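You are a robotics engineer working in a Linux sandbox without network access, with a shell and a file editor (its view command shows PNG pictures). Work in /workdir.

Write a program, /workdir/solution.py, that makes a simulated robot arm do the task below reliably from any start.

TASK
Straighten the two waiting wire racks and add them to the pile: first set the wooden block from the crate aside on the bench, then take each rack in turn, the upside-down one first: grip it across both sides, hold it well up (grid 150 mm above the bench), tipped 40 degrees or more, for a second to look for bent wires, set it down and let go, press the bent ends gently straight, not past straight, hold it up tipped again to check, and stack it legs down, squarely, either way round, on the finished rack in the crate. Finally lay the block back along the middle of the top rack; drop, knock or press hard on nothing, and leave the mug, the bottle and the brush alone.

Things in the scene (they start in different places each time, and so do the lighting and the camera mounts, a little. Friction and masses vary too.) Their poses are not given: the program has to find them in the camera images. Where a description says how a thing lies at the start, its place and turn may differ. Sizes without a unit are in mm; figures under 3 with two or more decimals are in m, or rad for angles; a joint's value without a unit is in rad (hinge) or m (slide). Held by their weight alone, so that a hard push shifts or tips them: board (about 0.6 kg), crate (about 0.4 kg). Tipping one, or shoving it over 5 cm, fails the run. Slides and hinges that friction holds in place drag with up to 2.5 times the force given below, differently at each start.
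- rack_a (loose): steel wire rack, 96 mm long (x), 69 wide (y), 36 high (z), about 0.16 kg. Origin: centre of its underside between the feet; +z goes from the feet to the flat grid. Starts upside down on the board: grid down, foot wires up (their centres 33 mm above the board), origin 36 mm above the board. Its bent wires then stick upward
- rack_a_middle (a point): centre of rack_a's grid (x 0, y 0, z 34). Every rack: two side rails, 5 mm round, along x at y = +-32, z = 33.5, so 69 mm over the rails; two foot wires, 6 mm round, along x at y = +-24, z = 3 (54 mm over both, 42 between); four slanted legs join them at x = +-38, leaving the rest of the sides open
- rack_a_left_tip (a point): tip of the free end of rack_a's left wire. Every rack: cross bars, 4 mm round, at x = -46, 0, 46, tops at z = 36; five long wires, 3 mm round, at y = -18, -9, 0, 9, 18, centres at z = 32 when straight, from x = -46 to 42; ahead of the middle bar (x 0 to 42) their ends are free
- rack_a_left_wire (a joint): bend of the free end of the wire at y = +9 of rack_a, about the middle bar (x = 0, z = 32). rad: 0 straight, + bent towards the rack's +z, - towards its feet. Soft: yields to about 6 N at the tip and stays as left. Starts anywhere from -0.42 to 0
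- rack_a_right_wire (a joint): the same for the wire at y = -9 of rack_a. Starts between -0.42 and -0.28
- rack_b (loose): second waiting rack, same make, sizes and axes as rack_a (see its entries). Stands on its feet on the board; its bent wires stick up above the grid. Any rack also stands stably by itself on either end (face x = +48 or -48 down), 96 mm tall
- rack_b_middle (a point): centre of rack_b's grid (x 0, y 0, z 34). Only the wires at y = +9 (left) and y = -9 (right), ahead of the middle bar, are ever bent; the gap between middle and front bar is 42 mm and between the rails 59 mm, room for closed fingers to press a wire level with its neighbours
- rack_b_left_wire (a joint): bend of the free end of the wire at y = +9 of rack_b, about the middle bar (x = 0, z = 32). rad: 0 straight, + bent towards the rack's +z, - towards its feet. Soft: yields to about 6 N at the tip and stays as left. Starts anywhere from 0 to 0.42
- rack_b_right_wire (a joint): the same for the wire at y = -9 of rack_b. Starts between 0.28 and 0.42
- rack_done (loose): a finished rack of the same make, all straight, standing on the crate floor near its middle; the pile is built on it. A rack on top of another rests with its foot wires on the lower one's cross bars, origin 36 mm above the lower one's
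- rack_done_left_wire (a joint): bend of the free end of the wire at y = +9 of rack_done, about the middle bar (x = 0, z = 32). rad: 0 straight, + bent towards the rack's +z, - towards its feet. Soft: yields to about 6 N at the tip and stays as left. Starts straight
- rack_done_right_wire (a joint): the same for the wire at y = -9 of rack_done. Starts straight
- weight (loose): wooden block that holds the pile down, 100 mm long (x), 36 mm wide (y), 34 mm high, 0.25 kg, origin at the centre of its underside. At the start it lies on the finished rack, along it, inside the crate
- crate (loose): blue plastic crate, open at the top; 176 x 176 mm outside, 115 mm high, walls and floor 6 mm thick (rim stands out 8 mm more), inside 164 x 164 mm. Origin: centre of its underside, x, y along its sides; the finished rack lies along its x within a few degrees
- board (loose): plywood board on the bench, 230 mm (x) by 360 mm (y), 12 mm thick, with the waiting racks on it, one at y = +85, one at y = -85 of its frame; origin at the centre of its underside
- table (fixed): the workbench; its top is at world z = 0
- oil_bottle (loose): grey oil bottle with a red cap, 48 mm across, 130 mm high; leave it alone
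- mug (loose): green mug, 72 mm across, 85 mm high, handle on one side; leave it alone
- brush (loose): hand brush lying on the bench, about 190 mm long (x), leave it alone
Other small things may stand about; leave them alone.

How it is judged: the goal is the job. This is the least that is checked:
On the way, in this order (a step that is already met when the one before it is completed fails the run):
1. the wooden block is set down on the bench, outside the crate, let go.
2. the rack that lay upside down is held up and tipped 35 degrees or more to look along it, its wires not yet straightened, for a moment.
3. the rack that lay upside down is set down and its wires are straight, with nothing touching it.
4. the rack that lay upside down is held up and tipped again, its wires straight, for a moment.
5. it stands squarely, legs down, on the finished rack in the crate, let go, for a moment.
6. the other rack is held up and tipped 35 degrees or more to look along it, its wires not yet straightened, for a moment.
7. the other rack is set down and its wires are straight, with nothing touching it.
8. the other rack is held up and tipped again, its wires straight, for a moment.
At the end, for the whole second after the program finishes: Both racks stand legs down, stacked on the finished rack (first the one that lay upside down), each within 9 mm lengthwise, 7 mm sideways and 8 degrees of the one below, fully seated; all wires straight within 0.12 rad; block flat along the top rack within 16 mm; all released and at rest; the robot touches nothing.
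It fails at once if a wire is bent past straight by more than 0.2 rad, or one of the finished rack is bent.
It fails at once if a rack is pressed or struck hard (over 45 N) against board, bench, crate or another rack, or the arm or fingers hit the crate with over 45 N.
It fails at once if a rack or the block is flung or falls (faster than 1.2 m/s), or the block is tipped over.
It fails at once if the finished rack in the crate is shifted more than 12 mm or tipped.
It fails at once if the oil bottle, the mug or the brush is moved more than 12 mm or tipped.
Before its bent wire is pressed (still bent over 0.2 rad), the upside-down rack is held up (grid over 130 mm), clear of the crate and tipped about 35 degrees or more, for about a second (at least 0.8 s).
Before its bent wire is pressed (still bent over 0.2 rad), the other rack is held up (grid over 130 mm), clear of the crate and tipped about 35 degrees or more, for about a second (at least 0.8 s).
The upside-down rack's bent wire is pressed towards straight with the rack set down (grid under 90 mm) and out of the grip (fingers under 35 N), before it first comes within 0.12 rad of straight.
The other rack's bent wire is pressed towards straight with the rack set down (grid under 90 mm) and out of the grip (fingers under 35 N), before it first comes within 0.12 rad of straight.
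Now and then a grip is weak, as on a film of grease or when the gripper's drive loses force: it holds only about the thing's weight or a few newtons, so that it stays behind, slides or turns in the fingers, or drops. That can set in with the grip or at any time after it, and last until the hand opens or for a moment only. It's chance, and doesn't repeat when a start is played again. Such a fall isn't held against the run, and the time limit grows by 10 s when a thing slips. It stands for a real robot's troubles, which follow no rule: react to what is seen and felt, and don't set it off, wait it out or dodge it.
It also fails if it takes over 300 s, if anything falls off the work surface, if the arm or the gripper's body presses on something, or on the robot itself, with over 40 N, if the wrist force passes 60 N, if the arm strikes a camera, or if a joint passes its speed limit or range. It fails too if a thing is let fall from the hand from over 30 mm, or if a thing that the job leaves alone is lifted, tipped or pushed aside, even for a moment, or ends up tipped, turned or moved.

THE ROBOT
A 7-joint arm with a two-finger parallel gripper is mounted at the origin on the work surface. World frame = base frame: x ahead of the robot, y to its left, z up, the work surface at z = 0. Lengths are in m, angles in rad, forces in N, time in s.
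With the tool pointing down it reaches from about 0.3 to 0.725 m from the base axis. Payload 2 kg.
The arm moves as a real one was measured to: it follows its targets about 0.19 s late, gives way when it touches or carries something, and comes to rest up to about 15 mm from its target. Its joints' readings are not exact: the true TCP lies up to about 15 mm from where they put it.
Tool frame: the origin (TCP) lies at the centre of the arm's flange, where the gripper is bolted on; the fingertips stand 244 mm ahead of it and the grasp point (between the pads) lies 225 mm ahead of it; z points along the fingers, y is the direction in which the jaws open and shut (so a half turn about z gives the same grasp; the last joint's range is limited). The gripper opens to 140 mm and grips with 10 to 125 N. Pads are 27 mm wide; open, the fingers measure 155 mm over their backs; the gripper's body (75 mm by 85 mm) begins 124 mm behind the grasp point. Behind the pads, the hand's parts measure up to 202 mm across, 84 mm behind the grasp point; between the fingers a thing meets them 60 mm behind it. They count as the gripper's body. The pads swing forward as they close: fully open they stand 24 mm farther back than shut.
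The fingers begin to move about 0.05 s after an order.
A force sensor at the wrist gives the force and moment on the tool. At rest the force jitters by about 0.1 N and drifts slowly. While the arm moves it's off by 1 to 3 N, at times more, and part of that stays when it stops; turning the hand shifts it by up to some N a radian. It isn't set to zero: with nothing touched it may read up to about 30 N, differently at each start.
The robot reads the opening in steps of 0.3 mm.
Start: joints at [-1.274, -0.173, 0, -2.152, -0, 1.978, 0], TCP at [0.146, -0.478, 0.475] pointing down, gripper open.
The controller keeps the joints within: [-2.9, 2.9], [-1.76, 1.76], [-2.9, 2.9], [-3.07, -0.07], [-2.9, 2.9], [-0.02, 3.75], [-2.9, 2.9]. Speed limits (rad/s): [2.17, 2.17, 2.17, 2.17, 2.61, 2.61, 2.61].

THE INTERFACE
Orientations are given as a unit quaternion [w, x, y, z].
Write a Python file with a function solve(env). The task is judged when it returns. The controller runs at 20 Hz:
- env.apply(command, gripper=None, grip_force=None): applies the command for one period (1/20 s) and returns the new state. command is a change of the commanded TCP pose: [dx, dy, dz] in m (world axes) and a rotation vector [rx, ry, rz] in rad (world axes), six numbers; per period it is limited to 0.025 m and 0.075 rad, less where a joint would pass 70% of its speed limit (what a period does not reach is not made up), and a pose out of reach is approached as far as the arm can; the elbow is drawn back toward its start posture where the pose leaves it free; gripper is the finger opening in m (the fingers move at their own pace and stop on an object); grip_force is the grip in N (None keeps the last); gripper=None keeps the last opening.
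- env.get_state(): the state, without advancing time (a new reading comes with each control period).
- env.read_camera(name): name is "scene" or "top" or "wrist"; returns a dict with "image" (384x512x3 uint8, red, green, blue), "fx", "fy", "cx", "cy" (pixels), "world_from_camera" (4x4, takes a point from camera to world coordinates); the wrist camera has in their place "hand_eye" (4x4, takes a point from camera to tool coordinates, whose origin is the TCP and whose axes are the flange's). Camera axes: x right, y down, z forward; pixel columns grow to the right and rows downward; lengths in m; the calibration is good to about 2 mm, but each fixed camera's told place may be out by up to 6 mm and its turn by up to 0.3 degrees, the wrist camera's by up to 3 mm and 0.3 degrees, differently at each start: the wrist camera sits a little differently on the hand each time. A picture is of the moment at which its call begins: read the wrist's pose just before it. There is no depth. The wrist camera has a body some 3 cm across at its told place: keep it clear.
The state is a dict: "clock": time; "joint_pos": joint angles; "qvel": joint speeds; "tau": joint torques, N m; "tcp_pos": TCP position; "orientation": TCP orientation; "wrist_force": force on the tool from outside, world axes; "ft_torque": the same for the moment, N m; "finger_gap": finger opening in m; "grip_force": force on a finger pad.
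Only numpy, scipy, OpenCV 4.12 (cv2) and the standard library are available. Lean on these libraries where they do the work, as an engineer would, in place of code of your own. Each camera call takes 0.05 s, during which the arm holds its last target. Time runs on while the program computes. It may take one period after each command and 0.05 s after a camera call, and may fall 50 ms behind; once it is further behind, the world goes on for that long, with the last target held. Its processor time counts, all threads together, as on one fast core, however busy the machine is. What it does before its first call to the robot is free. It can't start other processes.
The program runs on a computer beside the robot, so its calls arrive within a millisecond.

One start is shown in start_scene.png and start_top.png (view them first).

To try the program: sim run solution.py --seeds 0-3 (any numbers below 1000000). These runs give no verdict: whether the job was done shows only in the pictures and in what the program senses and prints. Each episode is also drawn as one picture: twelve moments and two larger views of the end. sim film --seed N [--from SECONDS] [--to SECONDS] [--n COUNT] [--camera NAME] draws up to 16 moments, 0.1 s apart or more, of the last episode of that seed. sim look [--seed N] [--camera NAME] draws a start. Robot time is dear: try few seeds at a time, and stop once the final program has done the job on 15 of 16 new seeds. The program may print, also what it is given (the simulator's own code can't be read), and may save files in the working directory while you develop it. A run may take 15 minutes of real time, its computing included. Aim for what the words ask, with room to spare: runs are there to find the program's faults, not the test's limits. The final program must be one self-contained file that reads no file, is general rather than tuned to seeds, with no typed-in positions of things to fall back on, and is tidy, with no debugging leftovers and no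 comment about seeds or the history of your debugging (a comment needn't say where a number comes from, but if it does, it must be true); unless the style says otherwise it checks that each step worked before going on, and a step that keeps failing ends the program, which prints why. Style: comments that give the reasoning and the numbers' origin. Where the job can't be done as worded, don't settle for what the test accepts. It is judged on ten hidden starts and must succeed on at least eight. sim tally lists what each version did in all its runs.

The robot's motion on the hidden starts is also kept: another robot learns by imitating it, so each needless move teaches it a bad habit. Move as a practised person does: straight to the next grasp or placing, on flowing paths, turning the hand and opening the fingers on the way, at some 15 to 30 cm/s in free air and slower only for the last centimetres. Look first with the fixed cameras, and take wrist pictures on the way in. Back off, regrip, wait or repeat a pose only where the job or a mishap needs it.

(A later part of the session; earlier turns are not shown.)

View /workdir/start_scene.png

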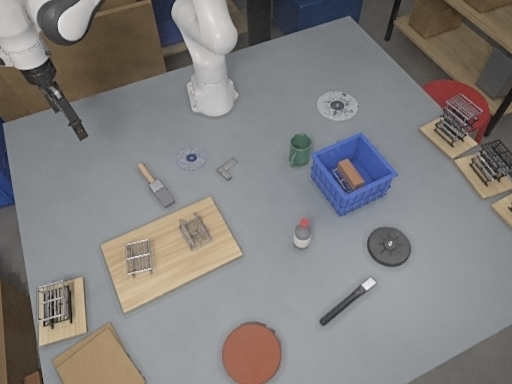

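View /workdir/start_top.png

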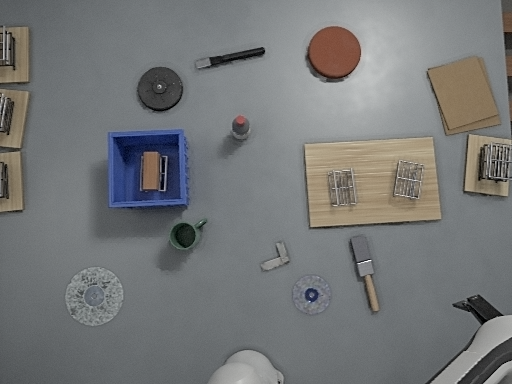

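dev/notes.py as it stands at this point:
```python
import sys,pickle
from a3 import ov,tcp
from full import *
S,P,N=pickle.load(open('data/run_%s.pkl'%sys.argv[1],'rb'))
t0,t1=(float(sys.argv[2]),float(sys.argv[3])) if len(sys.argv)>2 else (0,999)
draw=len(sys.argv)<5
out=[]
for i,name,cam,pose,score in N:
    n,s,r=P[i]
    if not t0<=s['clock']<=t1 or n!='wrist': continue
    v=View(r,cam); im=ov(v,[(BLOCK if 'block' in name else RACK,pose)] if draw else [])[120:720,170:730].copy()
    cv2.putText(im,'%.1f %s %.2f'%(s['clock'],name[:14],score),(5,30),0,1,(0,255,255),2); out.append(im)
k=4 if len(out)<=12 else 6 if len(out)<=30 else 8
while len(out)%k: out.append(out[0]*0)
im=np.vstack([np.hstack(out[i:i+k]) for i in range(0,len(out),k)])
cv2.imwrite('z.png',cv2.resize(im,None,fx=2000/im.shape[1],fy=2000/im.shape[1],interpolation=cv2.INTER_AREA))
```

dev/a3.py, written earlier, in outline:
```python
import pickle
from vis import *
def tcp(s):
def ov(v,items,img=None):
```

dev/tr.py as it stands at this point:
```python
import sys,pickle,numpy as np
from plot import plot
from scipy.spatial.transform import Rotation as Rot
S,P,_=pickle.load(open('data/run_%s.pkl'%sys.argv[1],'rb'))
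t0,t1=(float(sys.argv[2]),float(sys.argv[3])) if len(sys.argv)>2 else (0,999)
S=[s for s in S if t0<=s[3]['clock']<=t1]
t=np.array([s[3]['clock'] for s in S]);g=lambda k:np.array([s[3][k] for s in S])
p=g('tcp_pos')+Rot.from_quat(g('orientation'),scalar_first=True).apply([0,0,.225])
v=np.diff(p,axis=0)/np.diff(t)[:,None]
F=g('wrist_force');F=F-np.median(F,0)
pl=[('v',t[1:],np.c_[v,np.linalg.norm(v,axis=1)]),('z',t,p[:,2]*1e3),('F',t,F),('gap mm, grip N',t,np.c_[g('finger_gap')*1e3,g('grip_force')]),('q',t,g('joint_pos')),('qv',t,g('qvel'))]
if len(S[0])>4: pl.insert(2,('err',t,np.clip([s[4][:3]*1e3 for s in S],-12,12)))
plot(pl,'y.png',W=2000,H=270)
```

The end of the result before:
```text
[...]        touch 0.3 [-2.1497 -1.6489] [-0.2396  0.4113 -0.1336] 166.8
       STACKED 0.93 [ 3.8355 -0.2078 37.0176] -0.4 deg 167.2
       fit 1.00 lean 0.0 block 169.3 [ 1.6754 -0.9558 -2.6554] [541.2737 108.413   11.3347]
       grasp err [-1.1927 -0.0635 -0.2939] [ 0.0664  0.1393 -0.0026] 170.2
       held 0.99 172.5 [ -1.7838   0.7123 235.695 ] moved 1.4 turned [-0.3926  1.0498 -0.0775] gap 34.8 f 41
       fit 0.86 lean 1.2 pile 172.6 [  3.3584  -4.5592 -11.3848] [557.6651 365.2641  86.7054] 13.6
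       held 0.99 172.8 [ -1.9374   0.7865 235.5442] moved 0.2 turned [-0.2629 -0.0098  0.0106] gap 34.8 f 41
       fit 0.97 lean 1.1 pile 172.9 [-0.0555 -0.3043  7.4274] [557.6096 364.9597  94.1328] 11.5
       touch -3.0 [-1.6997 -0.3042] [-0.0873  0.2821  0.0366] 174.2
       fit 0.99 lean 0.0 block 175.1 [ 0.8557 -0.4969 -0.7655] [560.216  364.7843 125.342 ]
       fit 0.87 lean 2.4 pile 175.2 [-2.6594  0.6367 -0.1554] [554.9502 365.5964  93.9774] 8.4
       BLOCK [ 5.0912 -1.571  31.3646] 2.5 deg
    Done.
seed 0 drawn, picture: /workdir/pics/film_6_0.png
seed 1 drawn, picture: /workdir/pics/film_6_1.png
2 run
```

```bash
cd /workdir; cp data/run_7282.pkl data/run_s0b.pkl; cp data/run_2074.pkl data/run_s1b.pkl; python3 dev/tr.py s0b 0 47; python3 dev/notes.py s1b 20 118 raw
```

View /workdir/y.png

View /workdir/pics/film_6_1.png

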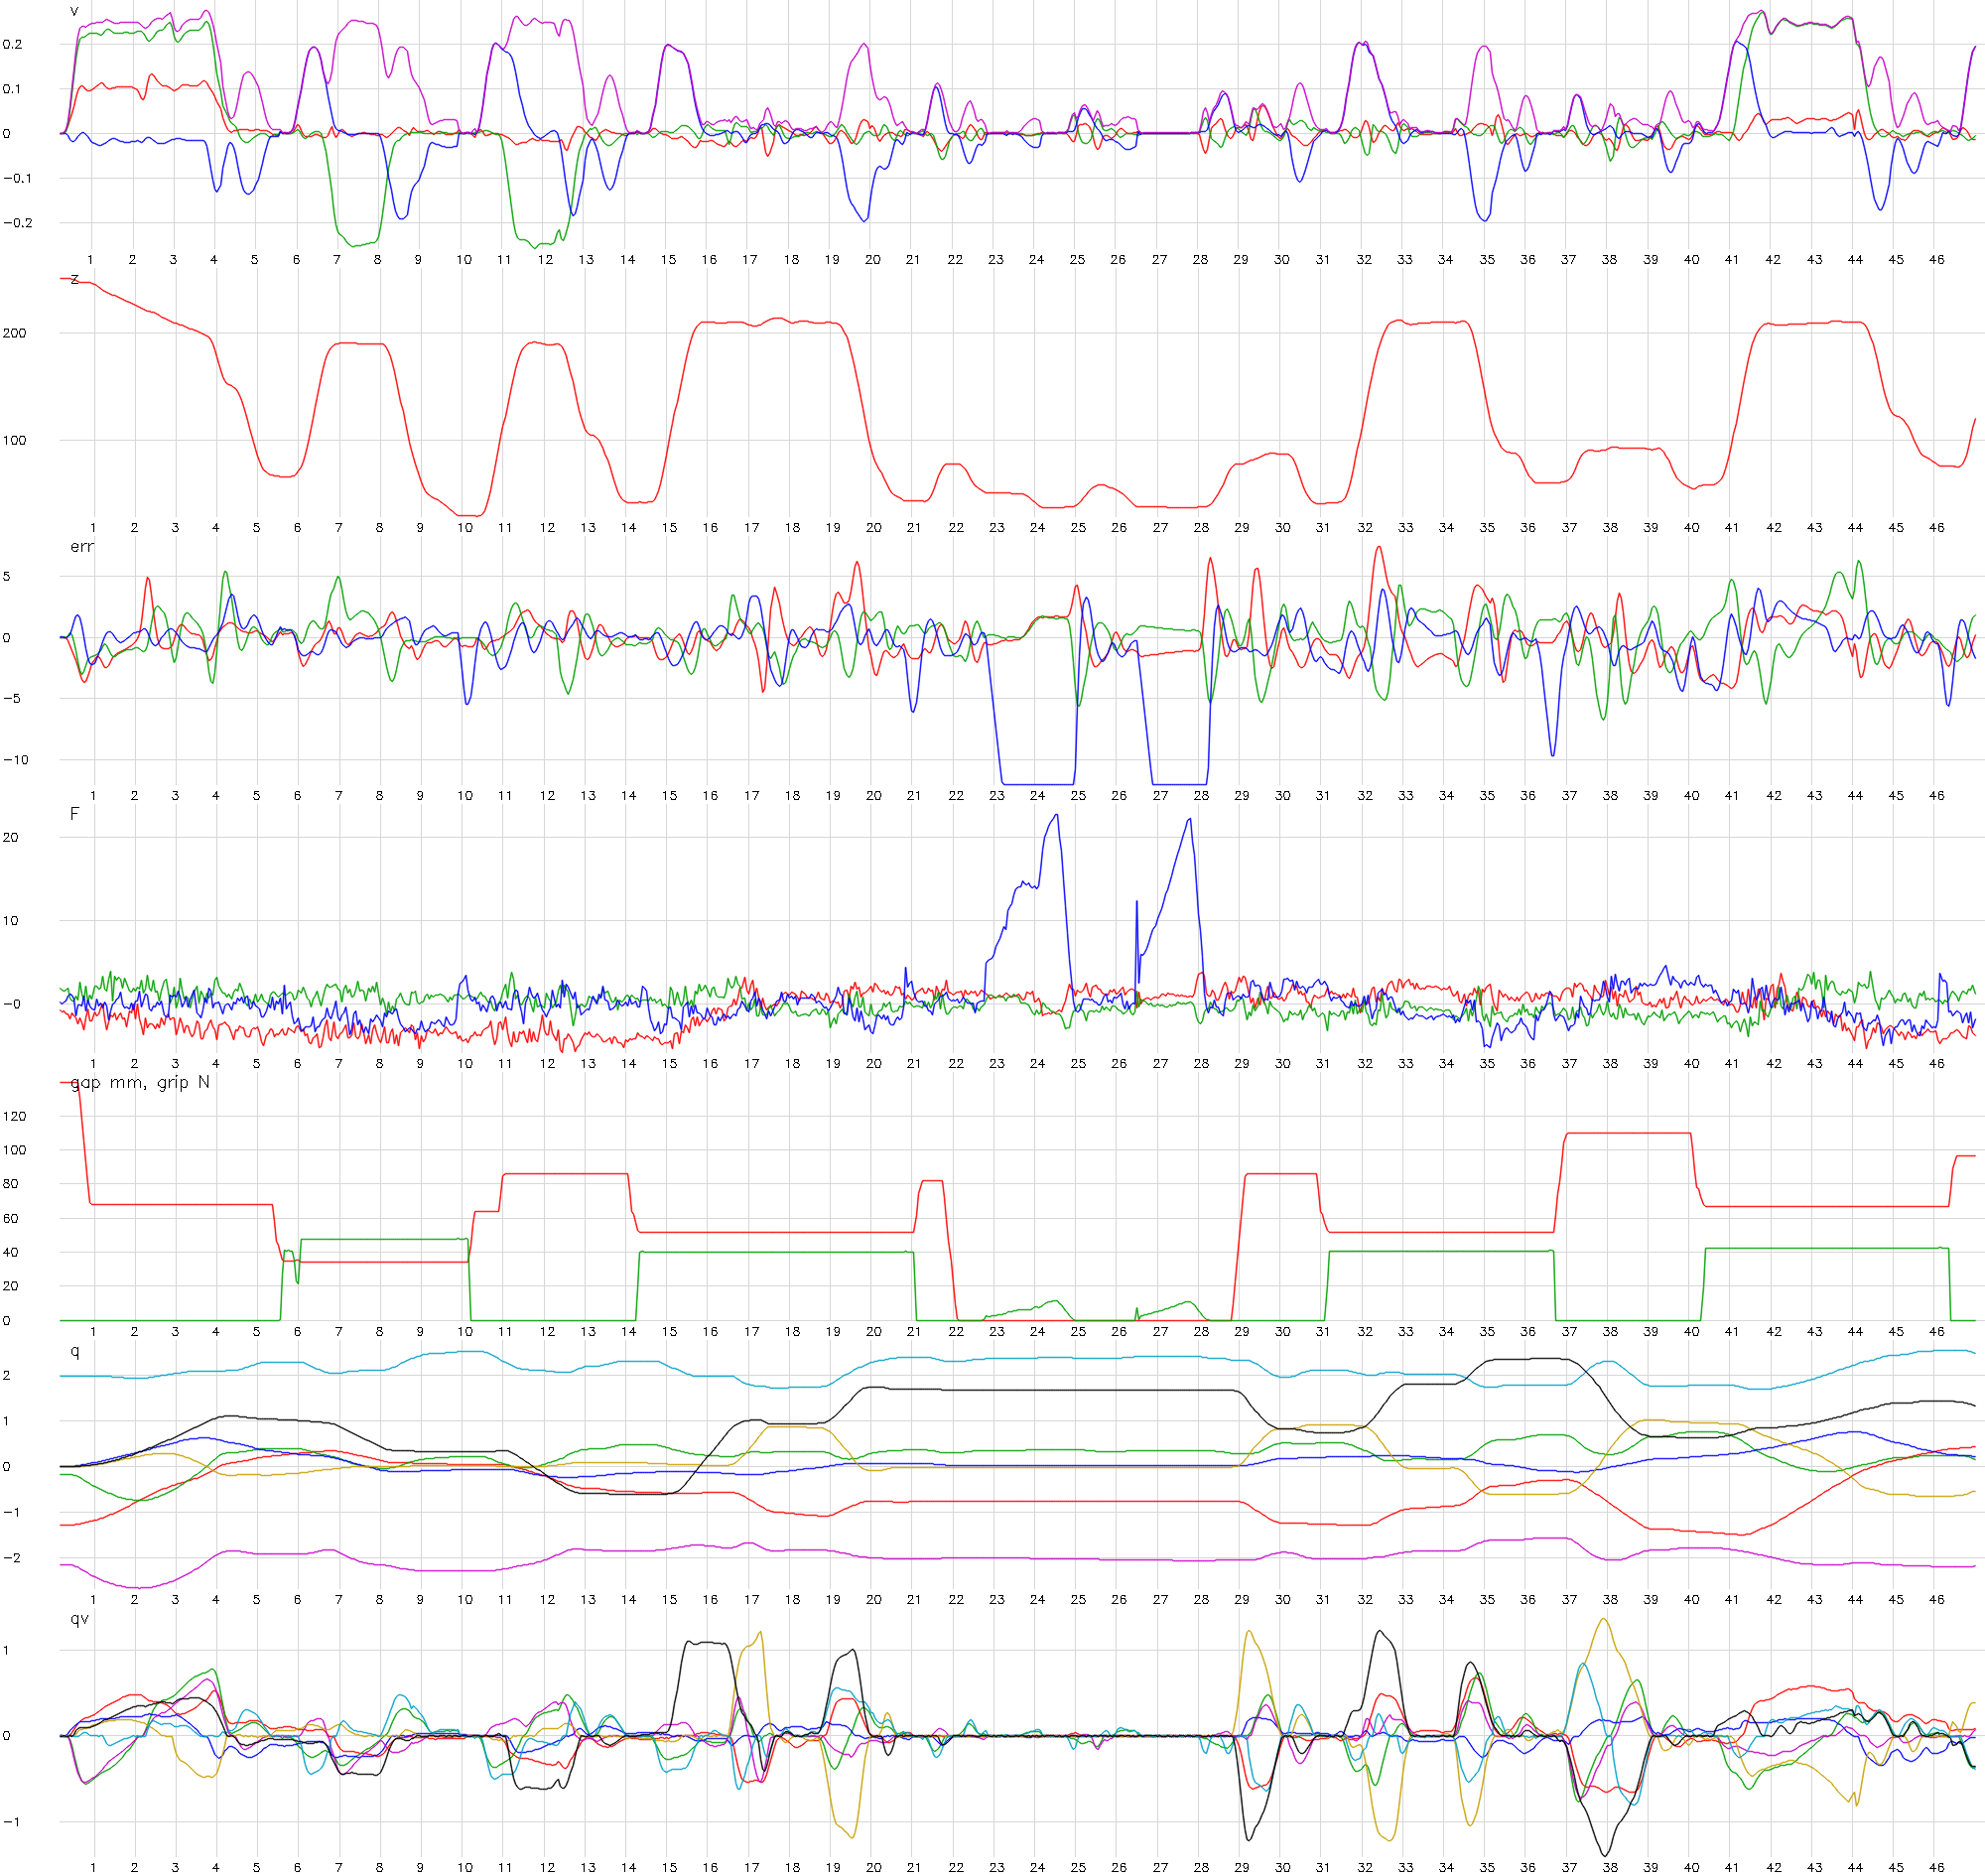

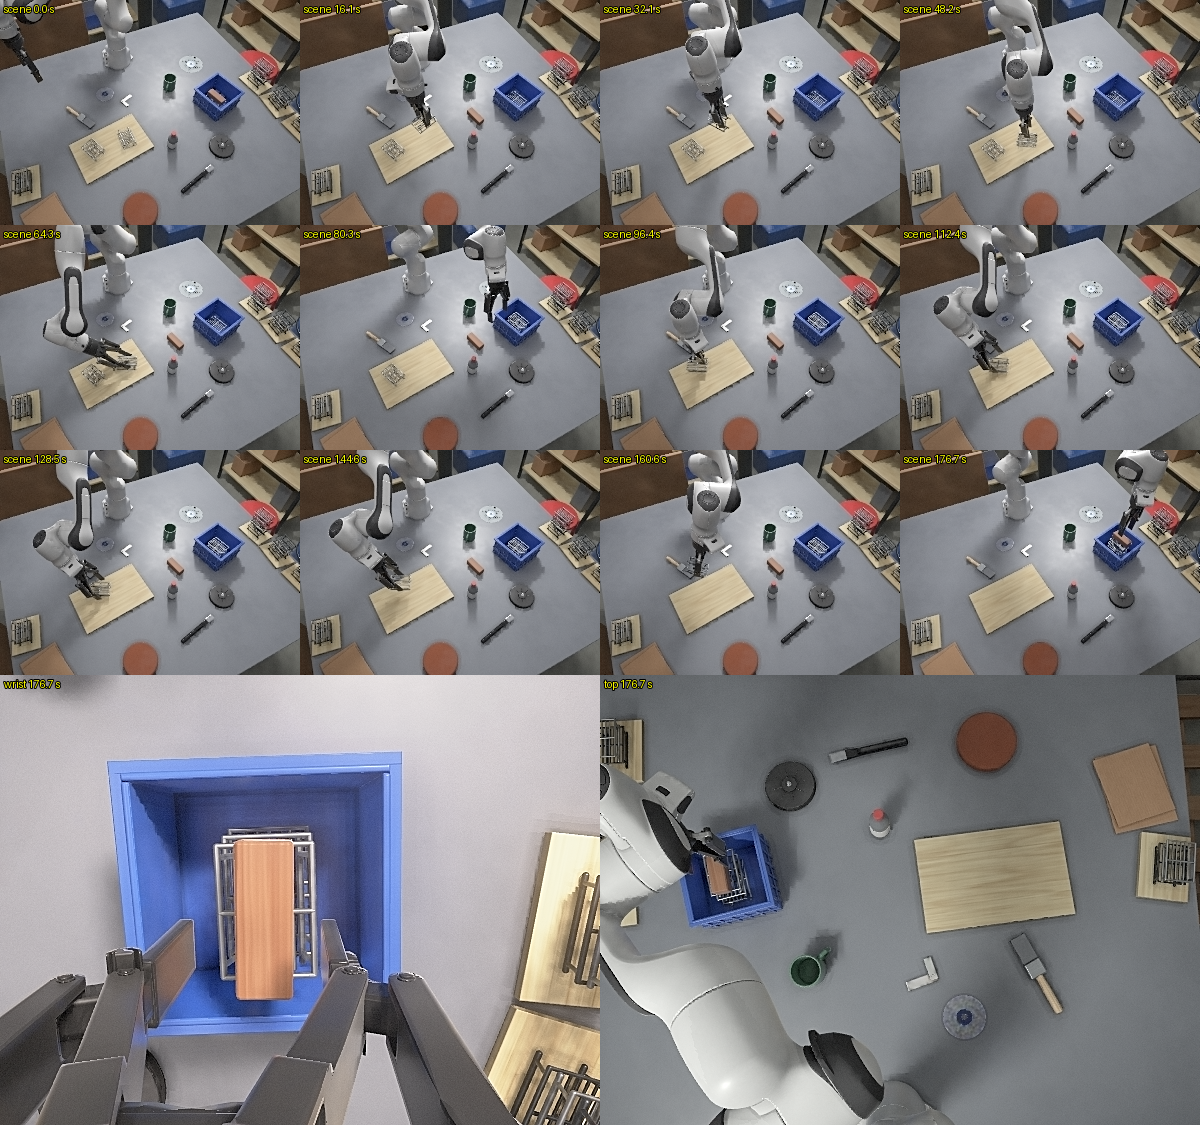

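```bash
cd /workdir; cat > dev/zoom.py <<'E'
import sys,pickle
from full import *
out=[]
for spec in sys.argv[1:]:
    tag,ts=spec.split(':');S,P,N=pickle.load(open('data/run_%s.pkl'%tag,'rb'))
    for T in ts.split(','):
        i,name,cam,pose,score=min(N,key=lambda n:abs(P[n[0]][1]['clock']-float(T))-n[4]*1e-3);v=View(P[i][2],cam)
        c=v.project(apply(pose,[(.025,0,.014)]))[0][0]
        f=lambda im:cv2.resize(cv2.getRectSubPix(im,(100,100),tuple(c)),None,fx=3.3,fy=3.3,interpolation=cv2.INTER_CUBIC)
        a=f(np.ascontiguousarray(P[i][2]['image'][:,:,::-1]));b=np.dstack([np.clip(f(v.steel.astype(np.float32))*255,0,255).astype(np.uint8)]*3)
        for p in v.project(apply(pose,RACK.ends))[0]: cv2.circle(b,tuple(((p-c+50)*3.3).astype(int)),2,(0,0,255),-1)
        cv2.putText(a,tag+' '+T,(5,20),0,.6,(0,255,255),2);out.append(np.vstack([a,b]))
while len(out)%6: out.append(out[0]*0)
cv2.imwrite('z.png',np.vstack([np.hstack(out[i:i+6]) for i in range(0,len(out),6)]))
E
python3 dev/zoom.py s1b:82.4,89.7,97.2,100.5,104.7,160.9 s0b:57.1,68.2,72.4,76.4,79.7,33.2 s1b:12.1,20.8,29.0,32.4,37.3,66.5
```

View /workdir/z.png

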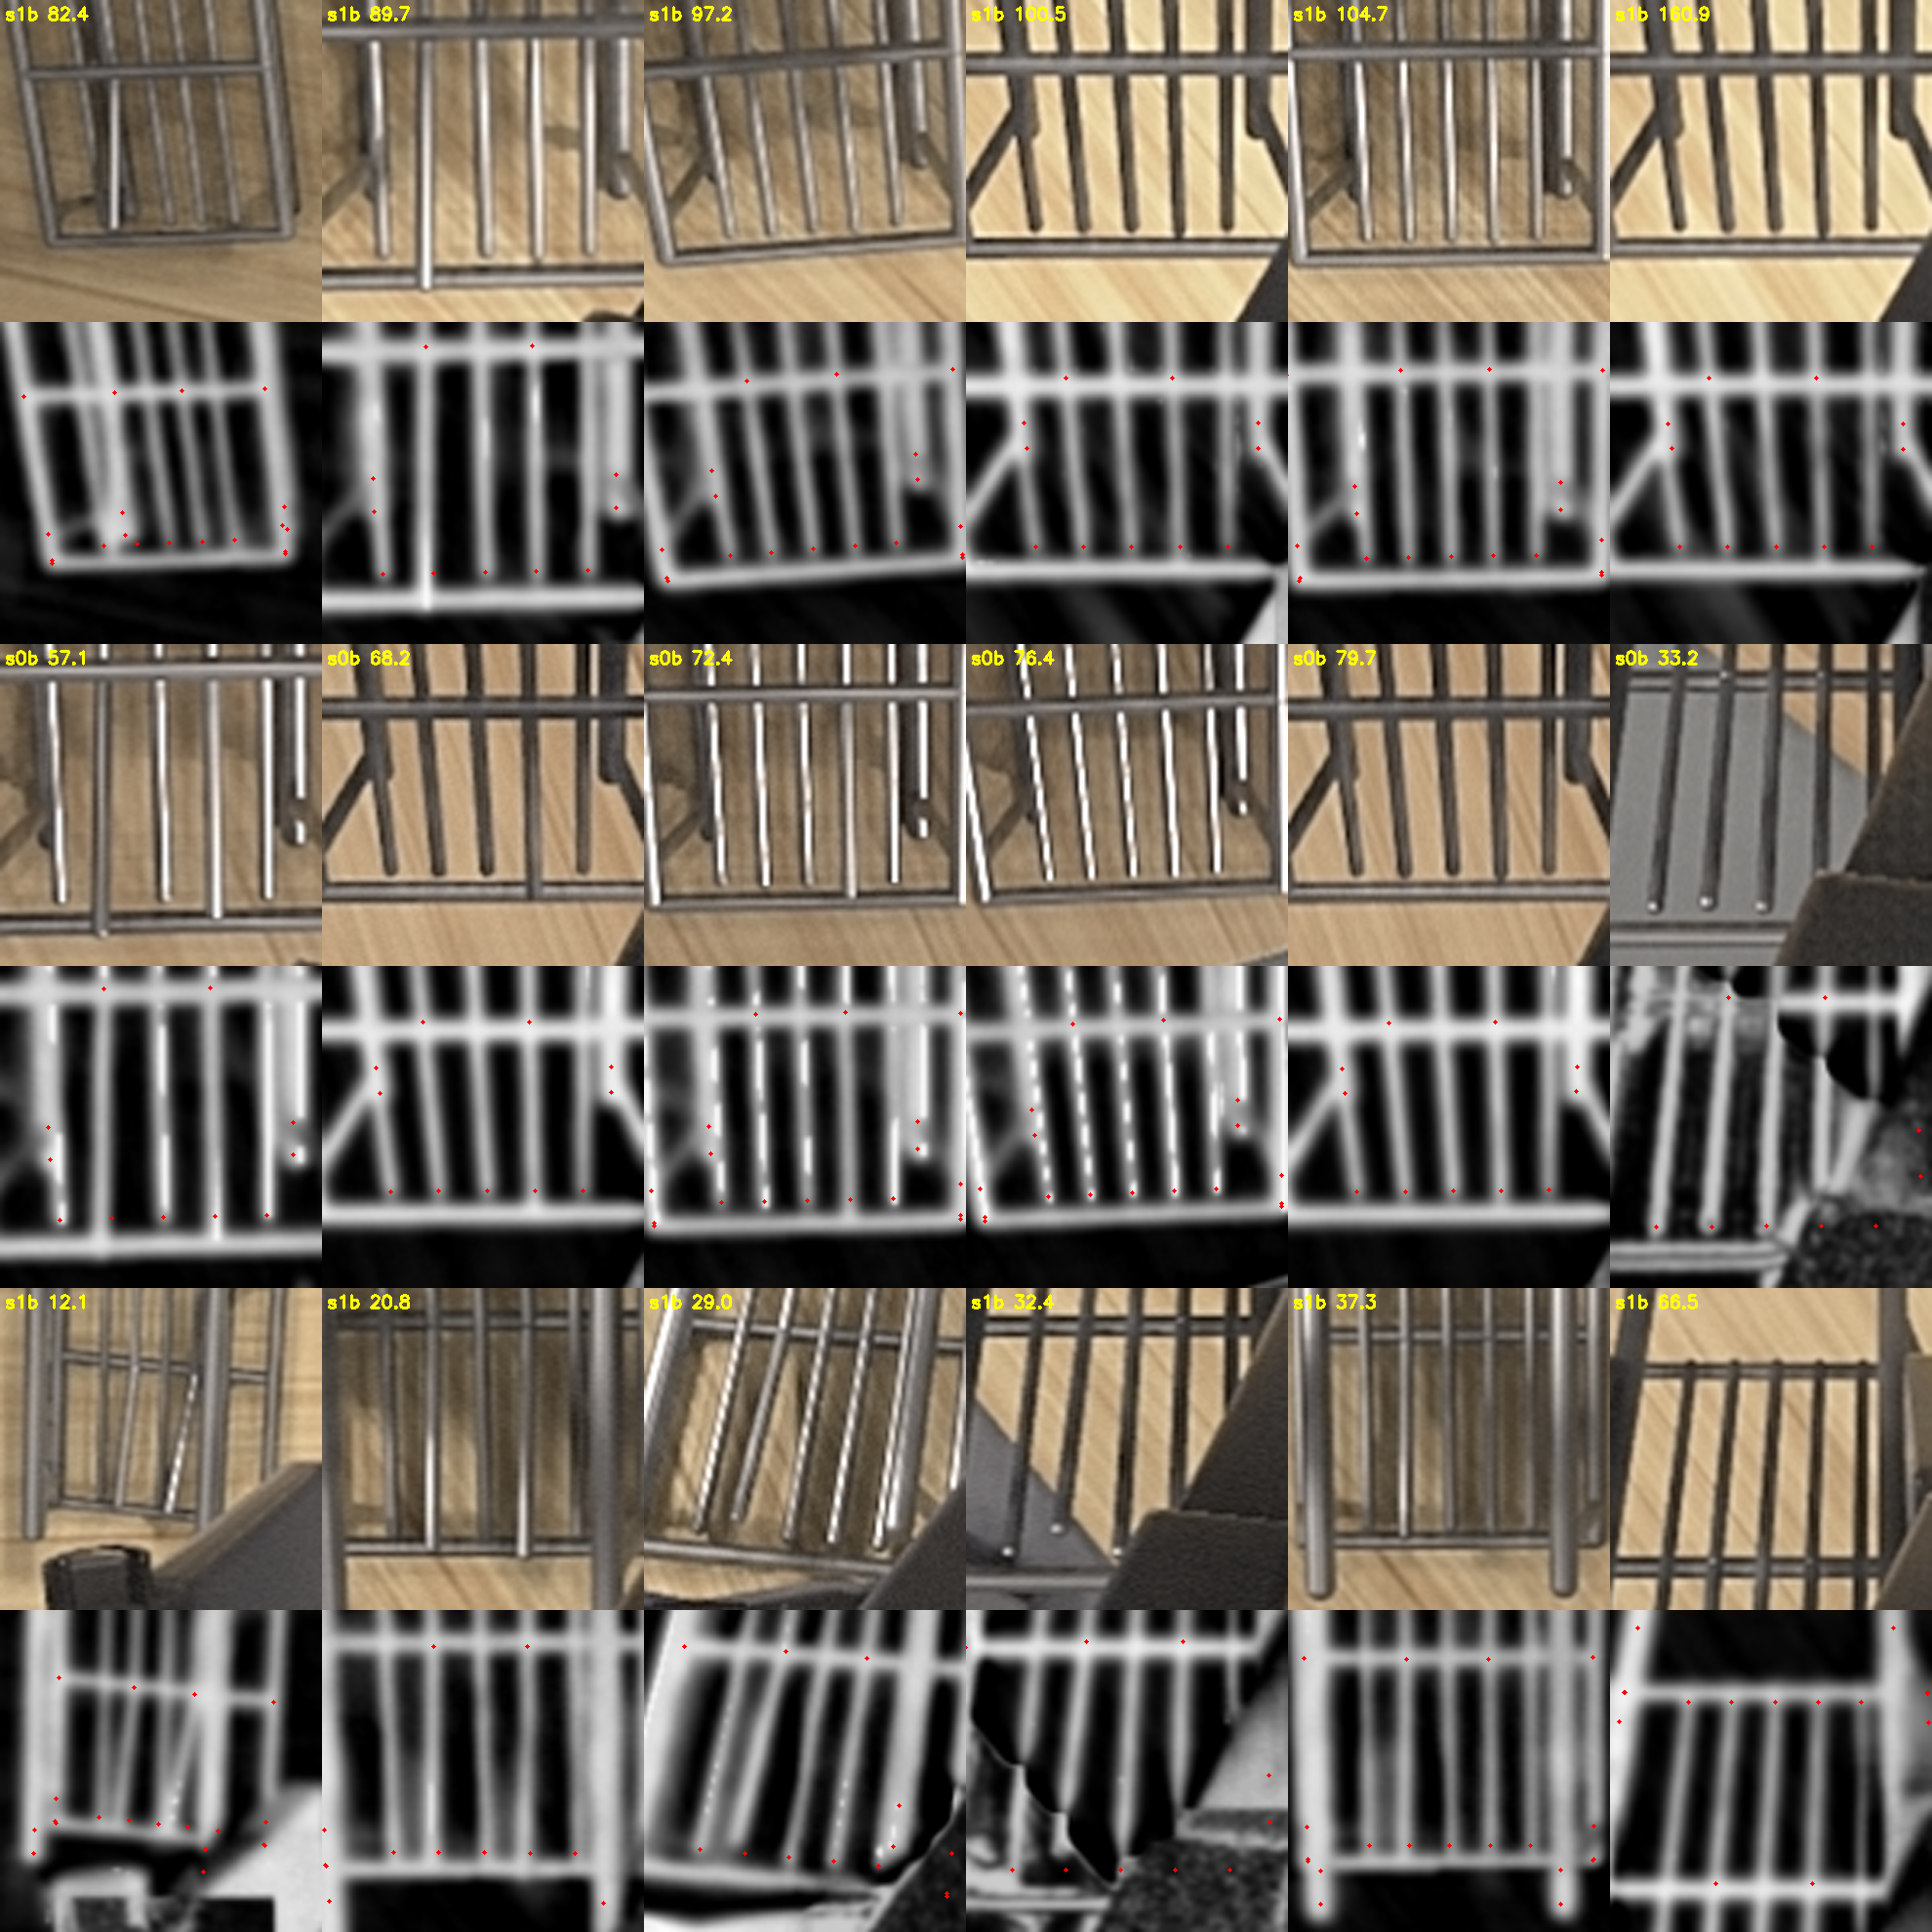

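```bash
cd /workdir; cat > dev/w1.py <<'E'
import sys,pickle
from a3 import tcp
from full import *
np.set_printoptions(precision=2,suppress=True,linewidth=190)
B=np.arange(-.45,.451,.03)
def read(view,pose,mode):
    window=view.window(RACK,pose,14);valid=view.crop(view.valid,window)>0
    a,b=view.project(apply(pose,[(-.02,0,.014),(.02,0,.014)]))[0];n=(b-a)[::-1]*[1,-1]/np.linalg.norm(b-a)
    g=blur(np.log(view.crop(view.grey,window)+15),.7)
    G=np.abs(n[0]*cv2.Sobel(g,-1,1,0)+n[1]*cv2.Sobel(g,-1,0,1))/8
    G=blur(ramp(G,.012,.06),1.3)
    E=view.crop(view.steel,window)
    out=np.zeros((2,2,len(B)))
    for end in (0,1):
        p=pose@frame(yaw=end*np.pi)
        for w in (0,1):
            rows=np.array([*rack_wires(()),free_end(1-w,0)])
            if mode: rows=rows[3:]
            others=view.render(Shape(rows),p,window,.01)
            bent=[view.render(Shape([free_end(w,t)]),p,window,.01) for t in B]
            near=(cv2.dilate(np.max(bent,0),disc(7))>.1)&valid
            seen=(G if mode else E)[near]
            for k in range(len(B)):
                out[end,w,k]=correlation(blur(np.maximum(others,bent[k]),1.6 if mode else 1.3)[near],seen)
    return out
if __name__=='__main__':
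  for tag in sys.argv[1:]:
    S,P,N=pickle.load(open('data/run_%s.pkl'%tag,'rb'));done=set()
    for i,name,cam,pose,score in N:
        if 'block' in name or score<.66 or pose[1,3]>0 or rest_of(pose)==SIDE or P[i][1]['clock']>118: continue
        s=P[i][1];v=View(P[i][2],cam);v.hide(hand_shape(s['finger_gap']),tcp(s));t=''
        for mode in (0,1):
            o=read(v,pose,mode);g=o.max(2)-o[:,:,15]
            t+=' | %s c%s g%s other g%s'%(B[o[0].argmax(1)],o[0].max(1),g[0],g[1])
        print(tag,'%5.1f %-8s'%(s['clock'],name[:8]),t)
E
python3 dev/w1.py s0b s1b
```

```text
s0b  12.2 fit       | [-0.03 -0.33] c[0.84 0.91] g[0.01 0.09] other g[0.   0.01] | [-0.06 -0.24] c[0.56 0.59] g[0.02 0.1 ] other g[0.05 0.  ]
s0b  12.9 fit       | [-0.06  0.06] c[0.96 0.93] g[0. 0.] other g[0. 0.] | [0.09 0.45] c[0.48 0.58] g[0.01 0.13] other g[0.03 0.01]
s0b  17.6 held ups  | [ 0.03 -0.27] c[0.98 0.98] g[0. 0.] other g[0.   0.01] | [-0. -0.] c[0.86 0.81] g[0. 0.] other g[0.01 0.  ]
s0b  18.3 held ups  | [ 0.03 -0.27] c[0.97 0.98] g[0. 0.] other g[0.01 0.  ] | [-0.03 -0.03] c[0.87 0.83] g[0. 0.] other g[0.02 0.  ]
s0b  19.9 held ups  | [-0.03 -0.36] c[0.98 0.98] g[0.   0.01] other g[0. 0.] | [-0.03 -0.3 ] c[0.82 0.79] g[0.   0.09] other g[0.01 0.02]
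s0b  21.1 fit       | [-0.09 -0.27] c[0.98 0.97] g[0.02 0.02] other g[0.01 0.  ] | [-0.03 -0.45] c[0.55 0.78] g[0.   0.11] other g[0.01 0.  ]
s0b  29.9 fit       | [-0.09  0.03] c[0.94 0.97] g[0.08 0.  ] other g[0.   0.03] | [-0.   -0.03] c[0.56 0.79] g[0.   0.01] other g[0.06 0.03]
s0b  33.0 held ups  | [-0.03 -0.39] c[0.91 0.91] g[0.01 0.01] other g[0. 0.] | [-0.06 -0.12] c[0.91 0.88] g[0.01 0.  ] other g[0.02 0.  ]
s0b  33.8 held ups  | [-0.06 -0.39] c[0.93 0.9 ] g[0.01 0.  ] other g[0. 0.] | [-0.06 -0.12] c[0.9  0.87] g[0.01 0.  ] other g[0.05 0.  ]
s0b  38.9 fit       | [-0.03 -0.  ] c[0.91 0.89] g[0. 0.] other g[0.13 0.05] | [0.03 0.06] c[0.6  0.76] g[0.01 0.01] other g[0.01 0.01]
s0b  49.2 fit       | [0.15 0.42] c[0.96 0.93] g[0.19 0.15] other g[0. 0.] | [0.15 0.36] c[0.75 0.72] g[0.21 0.14] other g[0.08 0.  ]
s0b  49.9 fit       | [0.27 0.36] c[0.97 0.95] g[0.02 0.1 ] other g[0. 0.] | [0.45 0.45] c[0.58 0.65] g[0.02 0.2 ] other g[0.   0.01]
s0b  53.5 held sta  | [0.09 0.36] c[0.98 0.99] g[0.01 0.19] other g[0. 0.] | [0.18 0.39] c[0.8  0.83] g[0.05 0.21] other g[0.01 0.  ]
s0b  54.2 held sta  | [0.09 0.36] c[0.98 0.99] g[0.02 0.19] other g[0. 0.] | [0.18 0.42] c[0.8  0.83] g[0.05 0.22] other g[0.01 0.  ]
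s0b  55.7 held sta  | [0.12 0.39] c[0.89 0.95] g[0.03 0.21] other g[0. 0.] | [0.18 0.42] c[0.75 0.83] g[0.06 0.24] other g[0. 0.]
s0b  57.0 fit       | [0.12 0.45] c[0.98 0.99] g[0.03 0.26] other g[0. 0.] | [0.18 0.45] c[0.76 0.77] g[0.07 0.27] other g[0.   0.01]
s0b  64.8 fit       | [ 0.18 -0.  ] c[0.98 0.97] g[0.02 0.  ] other g[0. 0.] | [0.21 0.06] c[0.83 0.84] g[0.09 0.01] other g[0. 0.]
s0b  68.0 held sta  | [ 0.18 -0.  ] c[0.99 0.99] g[0.01 0.  ] other g[0. 0.] | [0.15 0.03] c[0.79 0.85] g[0.06 0.01] other g[0. 0.]
s0b  68.8 held sta  | [ 0.18 -0.  ] c[0.99 0.99] g[0.01 0.  ] other g[0. 0.] | [0.15 0.03] c[0.78 0.87] g[0.05 0.01] other g[0. 0.]
s0b  70.2 held sta  | [0.09 0.03] c[0.9  0.91] g[0.01 0.  ] other g[0. 0.] | [0.18 0.06] c[0.82 0.88] g[0.11 0.02] other g[0. 0.]
s0b  72.3 fit       | [0.3  0.03] c[0.98 0.96] g[0.02 0.  ] other g[0. 0.] | [0.21 0.06] c[0.72 0.75] g[0.08 0.01] other g[0.   0.02]
s0b  76.4 fit       | [-0. -0.] c[0.96 0.97] g[0. 0.] other g[0. 0.] | [0.03 0.03] c[0.82 0.85] g[0.01 0.01] other g[0. 0.]
s0b  79.5 held sta  | [ 0.03 -0.  ] c[0.99 0.99] g[0. 0.] other g[0. 0.] | [0.06 0.03] c[0.8  0.85] g[0.03 0.01] other g[0. 0.]
s0b  80.2 held sta  | [ 0.03 -0.  ] c[0.99 0.99] g[0. 0.] other g[0. 0.] | [0.06 0.03] c[0.8  0.85] g[0.02 0.01] other g[0. 0.]
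s1b  11.8 fit       | [-0.24 -0.42] c[0.91 0.91] g[0.27 0.48] other g[0.01 0.  ] | [-0.18 -0.42] c[0.77 0.6 ] g[0.16 0.36] other g[0.   0.09]
s1b  12.6 fit       | [-0.24 -0.45] c[0.94 0.94] g[0.08 0.09] other g[0. 0.] | [-0.3 -0.3] c[0.69 0.89] g[0.21 0.08] other g[0.   0.41]
s1b  16.9 held ups  | [-0.18 -0.06] c[0.82 0.87] g[0.01 0.  ] other g[0.01 0.  ] | [-0.18 -0.  ] c[0.79 0.8 ] g[0.05 0.  ] other g[0.01 0.  ]
s1b  17.7 held ups  | [-0.18 -0.  ] c[0.81 0.89] g[0.01 0.  ] other g[0. 0.] | [-0.15 -0.09] c[0.78 0.82] g[0.04 0.  ] other g[0.03 0.  ]
s1b  19.2 held ups  | [-0.18 -0.36] c[0.99 0.98] g[0.03 0.01] other g[0. 0.] | [-0.12 -0.21] c[0.86 0.84] g[0.03 0.01] other g[0.   0.06]
s1b  20.8 fit       | [-0.3  -0.42] c[0.94 0.93] g[0.18 0.09] other g[0. 0.] | [-0.24 -0.36] c[0.7 0.7] g[0.13 0.15] other g[0.01 0.02]
s1b  29.0 fit       | [-0.27 -0.  ] c[0.89 0.97] g[0.38 0.  ] other g[0.01 0.02] | [-0.21 -0.06] c[0.57 0.8 ] g[0.12 0.01] other g[0.05 0.03]
s1b  32.2 held ups  | [-0.21  0.09] c[0.94 0.97] g[0.18 0.  ] other g[0. 0.] | [-0.21 -0.06] c[0.82 0.88] g[0.15 0.  ] other g[0.02 0.01]
s1b  33.0 held ups  | [-0.21  0.03] c[0.93 0.97] g[0.17 0.  ] other g[0. 0.] | [-0.18 -0.09] c[0.79 0.91] g[0.14 0.  ] other g[0.01 0.01]
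s1b  34.5 held ups  | [-0.18  0.21] c[0.99 0.97] g[0.11 0.  ] other g[0. 0.] | [-0.15 -0.15] c[0.88 0.89] g[0.1 0. ] other g[0.03 0.01]
s1b  37.2 fit       | [-0.42  0.03] c[0.95 0.97] g[0.14 0.  ] other g[0.   0.01] | [-0.15  0.03] c[0.61 0.29] g[0.02 0.  ] other g[0.01 0.02]
s1b  41.8 fit       | [-0.06 -0.06] c[0.96 0.96] g[0. 0.] other g[0. 0.] | [-0.24 -0.39] c[0.7  0.64] g[0.02 0.11] other g[0.07 0.  ]
s1b  43.8 fit       | [-0. -0.] c[0.96 0.97] g[0. 0.] other g[0. 0.] | [-0.3  -0.21] c[0.7  0.65] g[0.07 0.06] other g[0.   0.01]
s1b  48.7 fit       | [-0.06 -0.06] c[0.96 0.95] g[0.   0.01] other g[0.01 0.  ] | [-0.33 -0.39] c[0.61 0.53] g[0.08 0.11] other g[0.09 0.06]
s1b  50.7 fit       | [-0.03 -0.03] c[0.97 0.97] g[0. 0.] other g[0. 0.] | [-0.3  -0.09] c[0.67 0.59] g[0.06 0.01] other g[0.   0.05]
s1b  55.8 fit       | [-0.03 -0.  ] c[0.94 0.96] g[0. 0.] other g[0.01 0.  ] | [-0.24 -0.3 ] c[0.64 0.72] g[0.03 0.11] other g[0.05 0.07]
s1b  57.8 fit       | [-0.03 -0.03] c[0.96 0.97] g[0. 0.] other g[0. 0.] | [-0.24 -0.21] c[0.62 0.72] g[0.05 0.07] other g[0. 0.]
s1b  63.1 fit       | [-0. -0.] c[0.96 0.96] g[0. 0.] other g[0.02 0.  ] | [-0.18 -0.09] c[0.62 0.63] g[0.06 0.01] other g[0.05 0.08]
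s1b  66.3 held ups  | [ 0.03 -0.  ] c[0.97 0.98] g[0. 0.] other g[0. 0.] | [-0.12 -0.06] c[0.89 0.9 ] g[0.02 0.01] other g[0.   0.01]
s1b  67.0 held ups  | [0.03 0.03] c[0.97 0.98] g[0. 0.] other g[0. 0.] | [-0.12 -0.06] c[0.9  0.89] g[0.02 0.01] other g[0.   0.01]
s1b  68.3 held ups  | [ 0.06 -0.  ] c[0.86 0.52] g[0. 0.] other g[0.   0.01] | [-0.09 -0.06] c[0.83 0.54] g[0.02 0.01] other g[0. 0.]
s1b  71.7 fit       | [-0.45  0.03] c[0.79 0.81] g[0.04 0.01] other g[0.   0.01] | [ 0.03 -0.  ] c[0.6  0.31] g[0.01 0.  ] other g[0.05 0.01]
s1b  82.0 fit       | [-0.    0.39] c[0.96 0.95] g[0.   0.07] other g[0. 0.] | [-0.03 -0.06] c[0.84 0.78] g[0.   0.01] other g[0.02 0.  ]
s1b  82.8 fit       | [0.03 0.36] c[0.95 0.97] g[0.   0.21] other g[0. 0.] | [0.09 0.45] c[0.36 0.6 ] g[0.02 0.2 ] other g[0.01 0.09]
s1b  86.0 held sta  | [-0.03  0.21] c[0.84 0.98] g[0.   0.12] other g[0. 0.] | [0.03 0.3 ] c[0.78 0.81] g[0.   0.22] other g[0. 0.]
s1b  86.8 held sta  | [-0.03  0.24] c[0.84 0.98] g[0.   0.14] other g[0. 0.] | [0.03 0.3 ] c[0.77 0.81] g[0.   0.23] other g[0.   0.01]
s1b  88.2 held sta  | [-0.03  0.3 ] c[0.97 0.99] g[0.   0.14] other g[0. 0.] | [0.21 0.3 ] c[0.84 0.84] g[0.05 0.2 ] other g[0. 0.]
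s1b  89.6 fit       | [0.03 0.36] c[0.96 0.99] g[0.   0.21] other g[0. 0.] | [0.12 0.33] c[0.67 0.79] g[0.04 0.24] other g[0.   0.01]
s1b  97.2 fit       | [0.03 0.03] c[0.98 0.99] g[0. 0.] other g[0. 0.] | [0.09 0.09] c[0.75 0.74] g[0.02 0.03] other g[0.   0.01]
s1b 100.3 held sta  | [ 0.06 -0.  ] c[0.96 0.97] g[0.01 0.  ] other g[0. 0.] | [0.09 0.06] c[0.85 0.85] g[0.04 0.02] other g[0.   0.01]
s1b 101.1 held sta  | [ 0.06 -0.  ] c[0.96 0.98] g[0.01 0.  ] other g[0. 0.] | [0.09 0.06] c[0.85 0.84] g[0.04 0.02] other g[0. 0.]
s1b 102.6 held sta  | [ 0.03 -0.  ] c[0.99 0.96] g[0. 0.] other g[0. 0.] | [0.06 0.03] c[0.84 0.77] g[0.03 0.01] other g[0.   0.01]
s1b 104.7 fit       | [ 0.03 -0.  ] c[0.98 0.99] g[0. 0.] other g[0.01 0.  ] | [0.09 0.03] c[0.67 0.71] g[0.01 0.  ] other g[0. 0.]
s1b 112.4 fit       | [0.03 0.03] c[0.97 0.99] g[0. 0.] other g[0. 0.] | [0.09 0.09] c[0.72 0.77] g[0.02 0.02] other g[0. 0.]
s1b 115.5 held sta  | [ 0.06 -0.  ] c[0.96 0.97] g[0.01 0.  ] other g[0. 0.] | [0.09 0.03] c[0.86 0.84] g[0.03 0.01] other g[0.   0.01]
s1b 116.3 held sta  | [ 0.09 -0.  ] c[0.96 0.97] g[0.01 0.  ] other g[0. 0.] | [0.06 0.03] c[0.85 0.85] g[0.02 0.01] other g[0.   0.01]
s1b 117.8 held sta  | [ 0.03 -0.  ] c[0.99 0.97] g[0. 0.] other g[0. 0.] | [0.09 0.03] c[0.83 0.78] g[0.04 0.01] other g[0.   0.01]
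```

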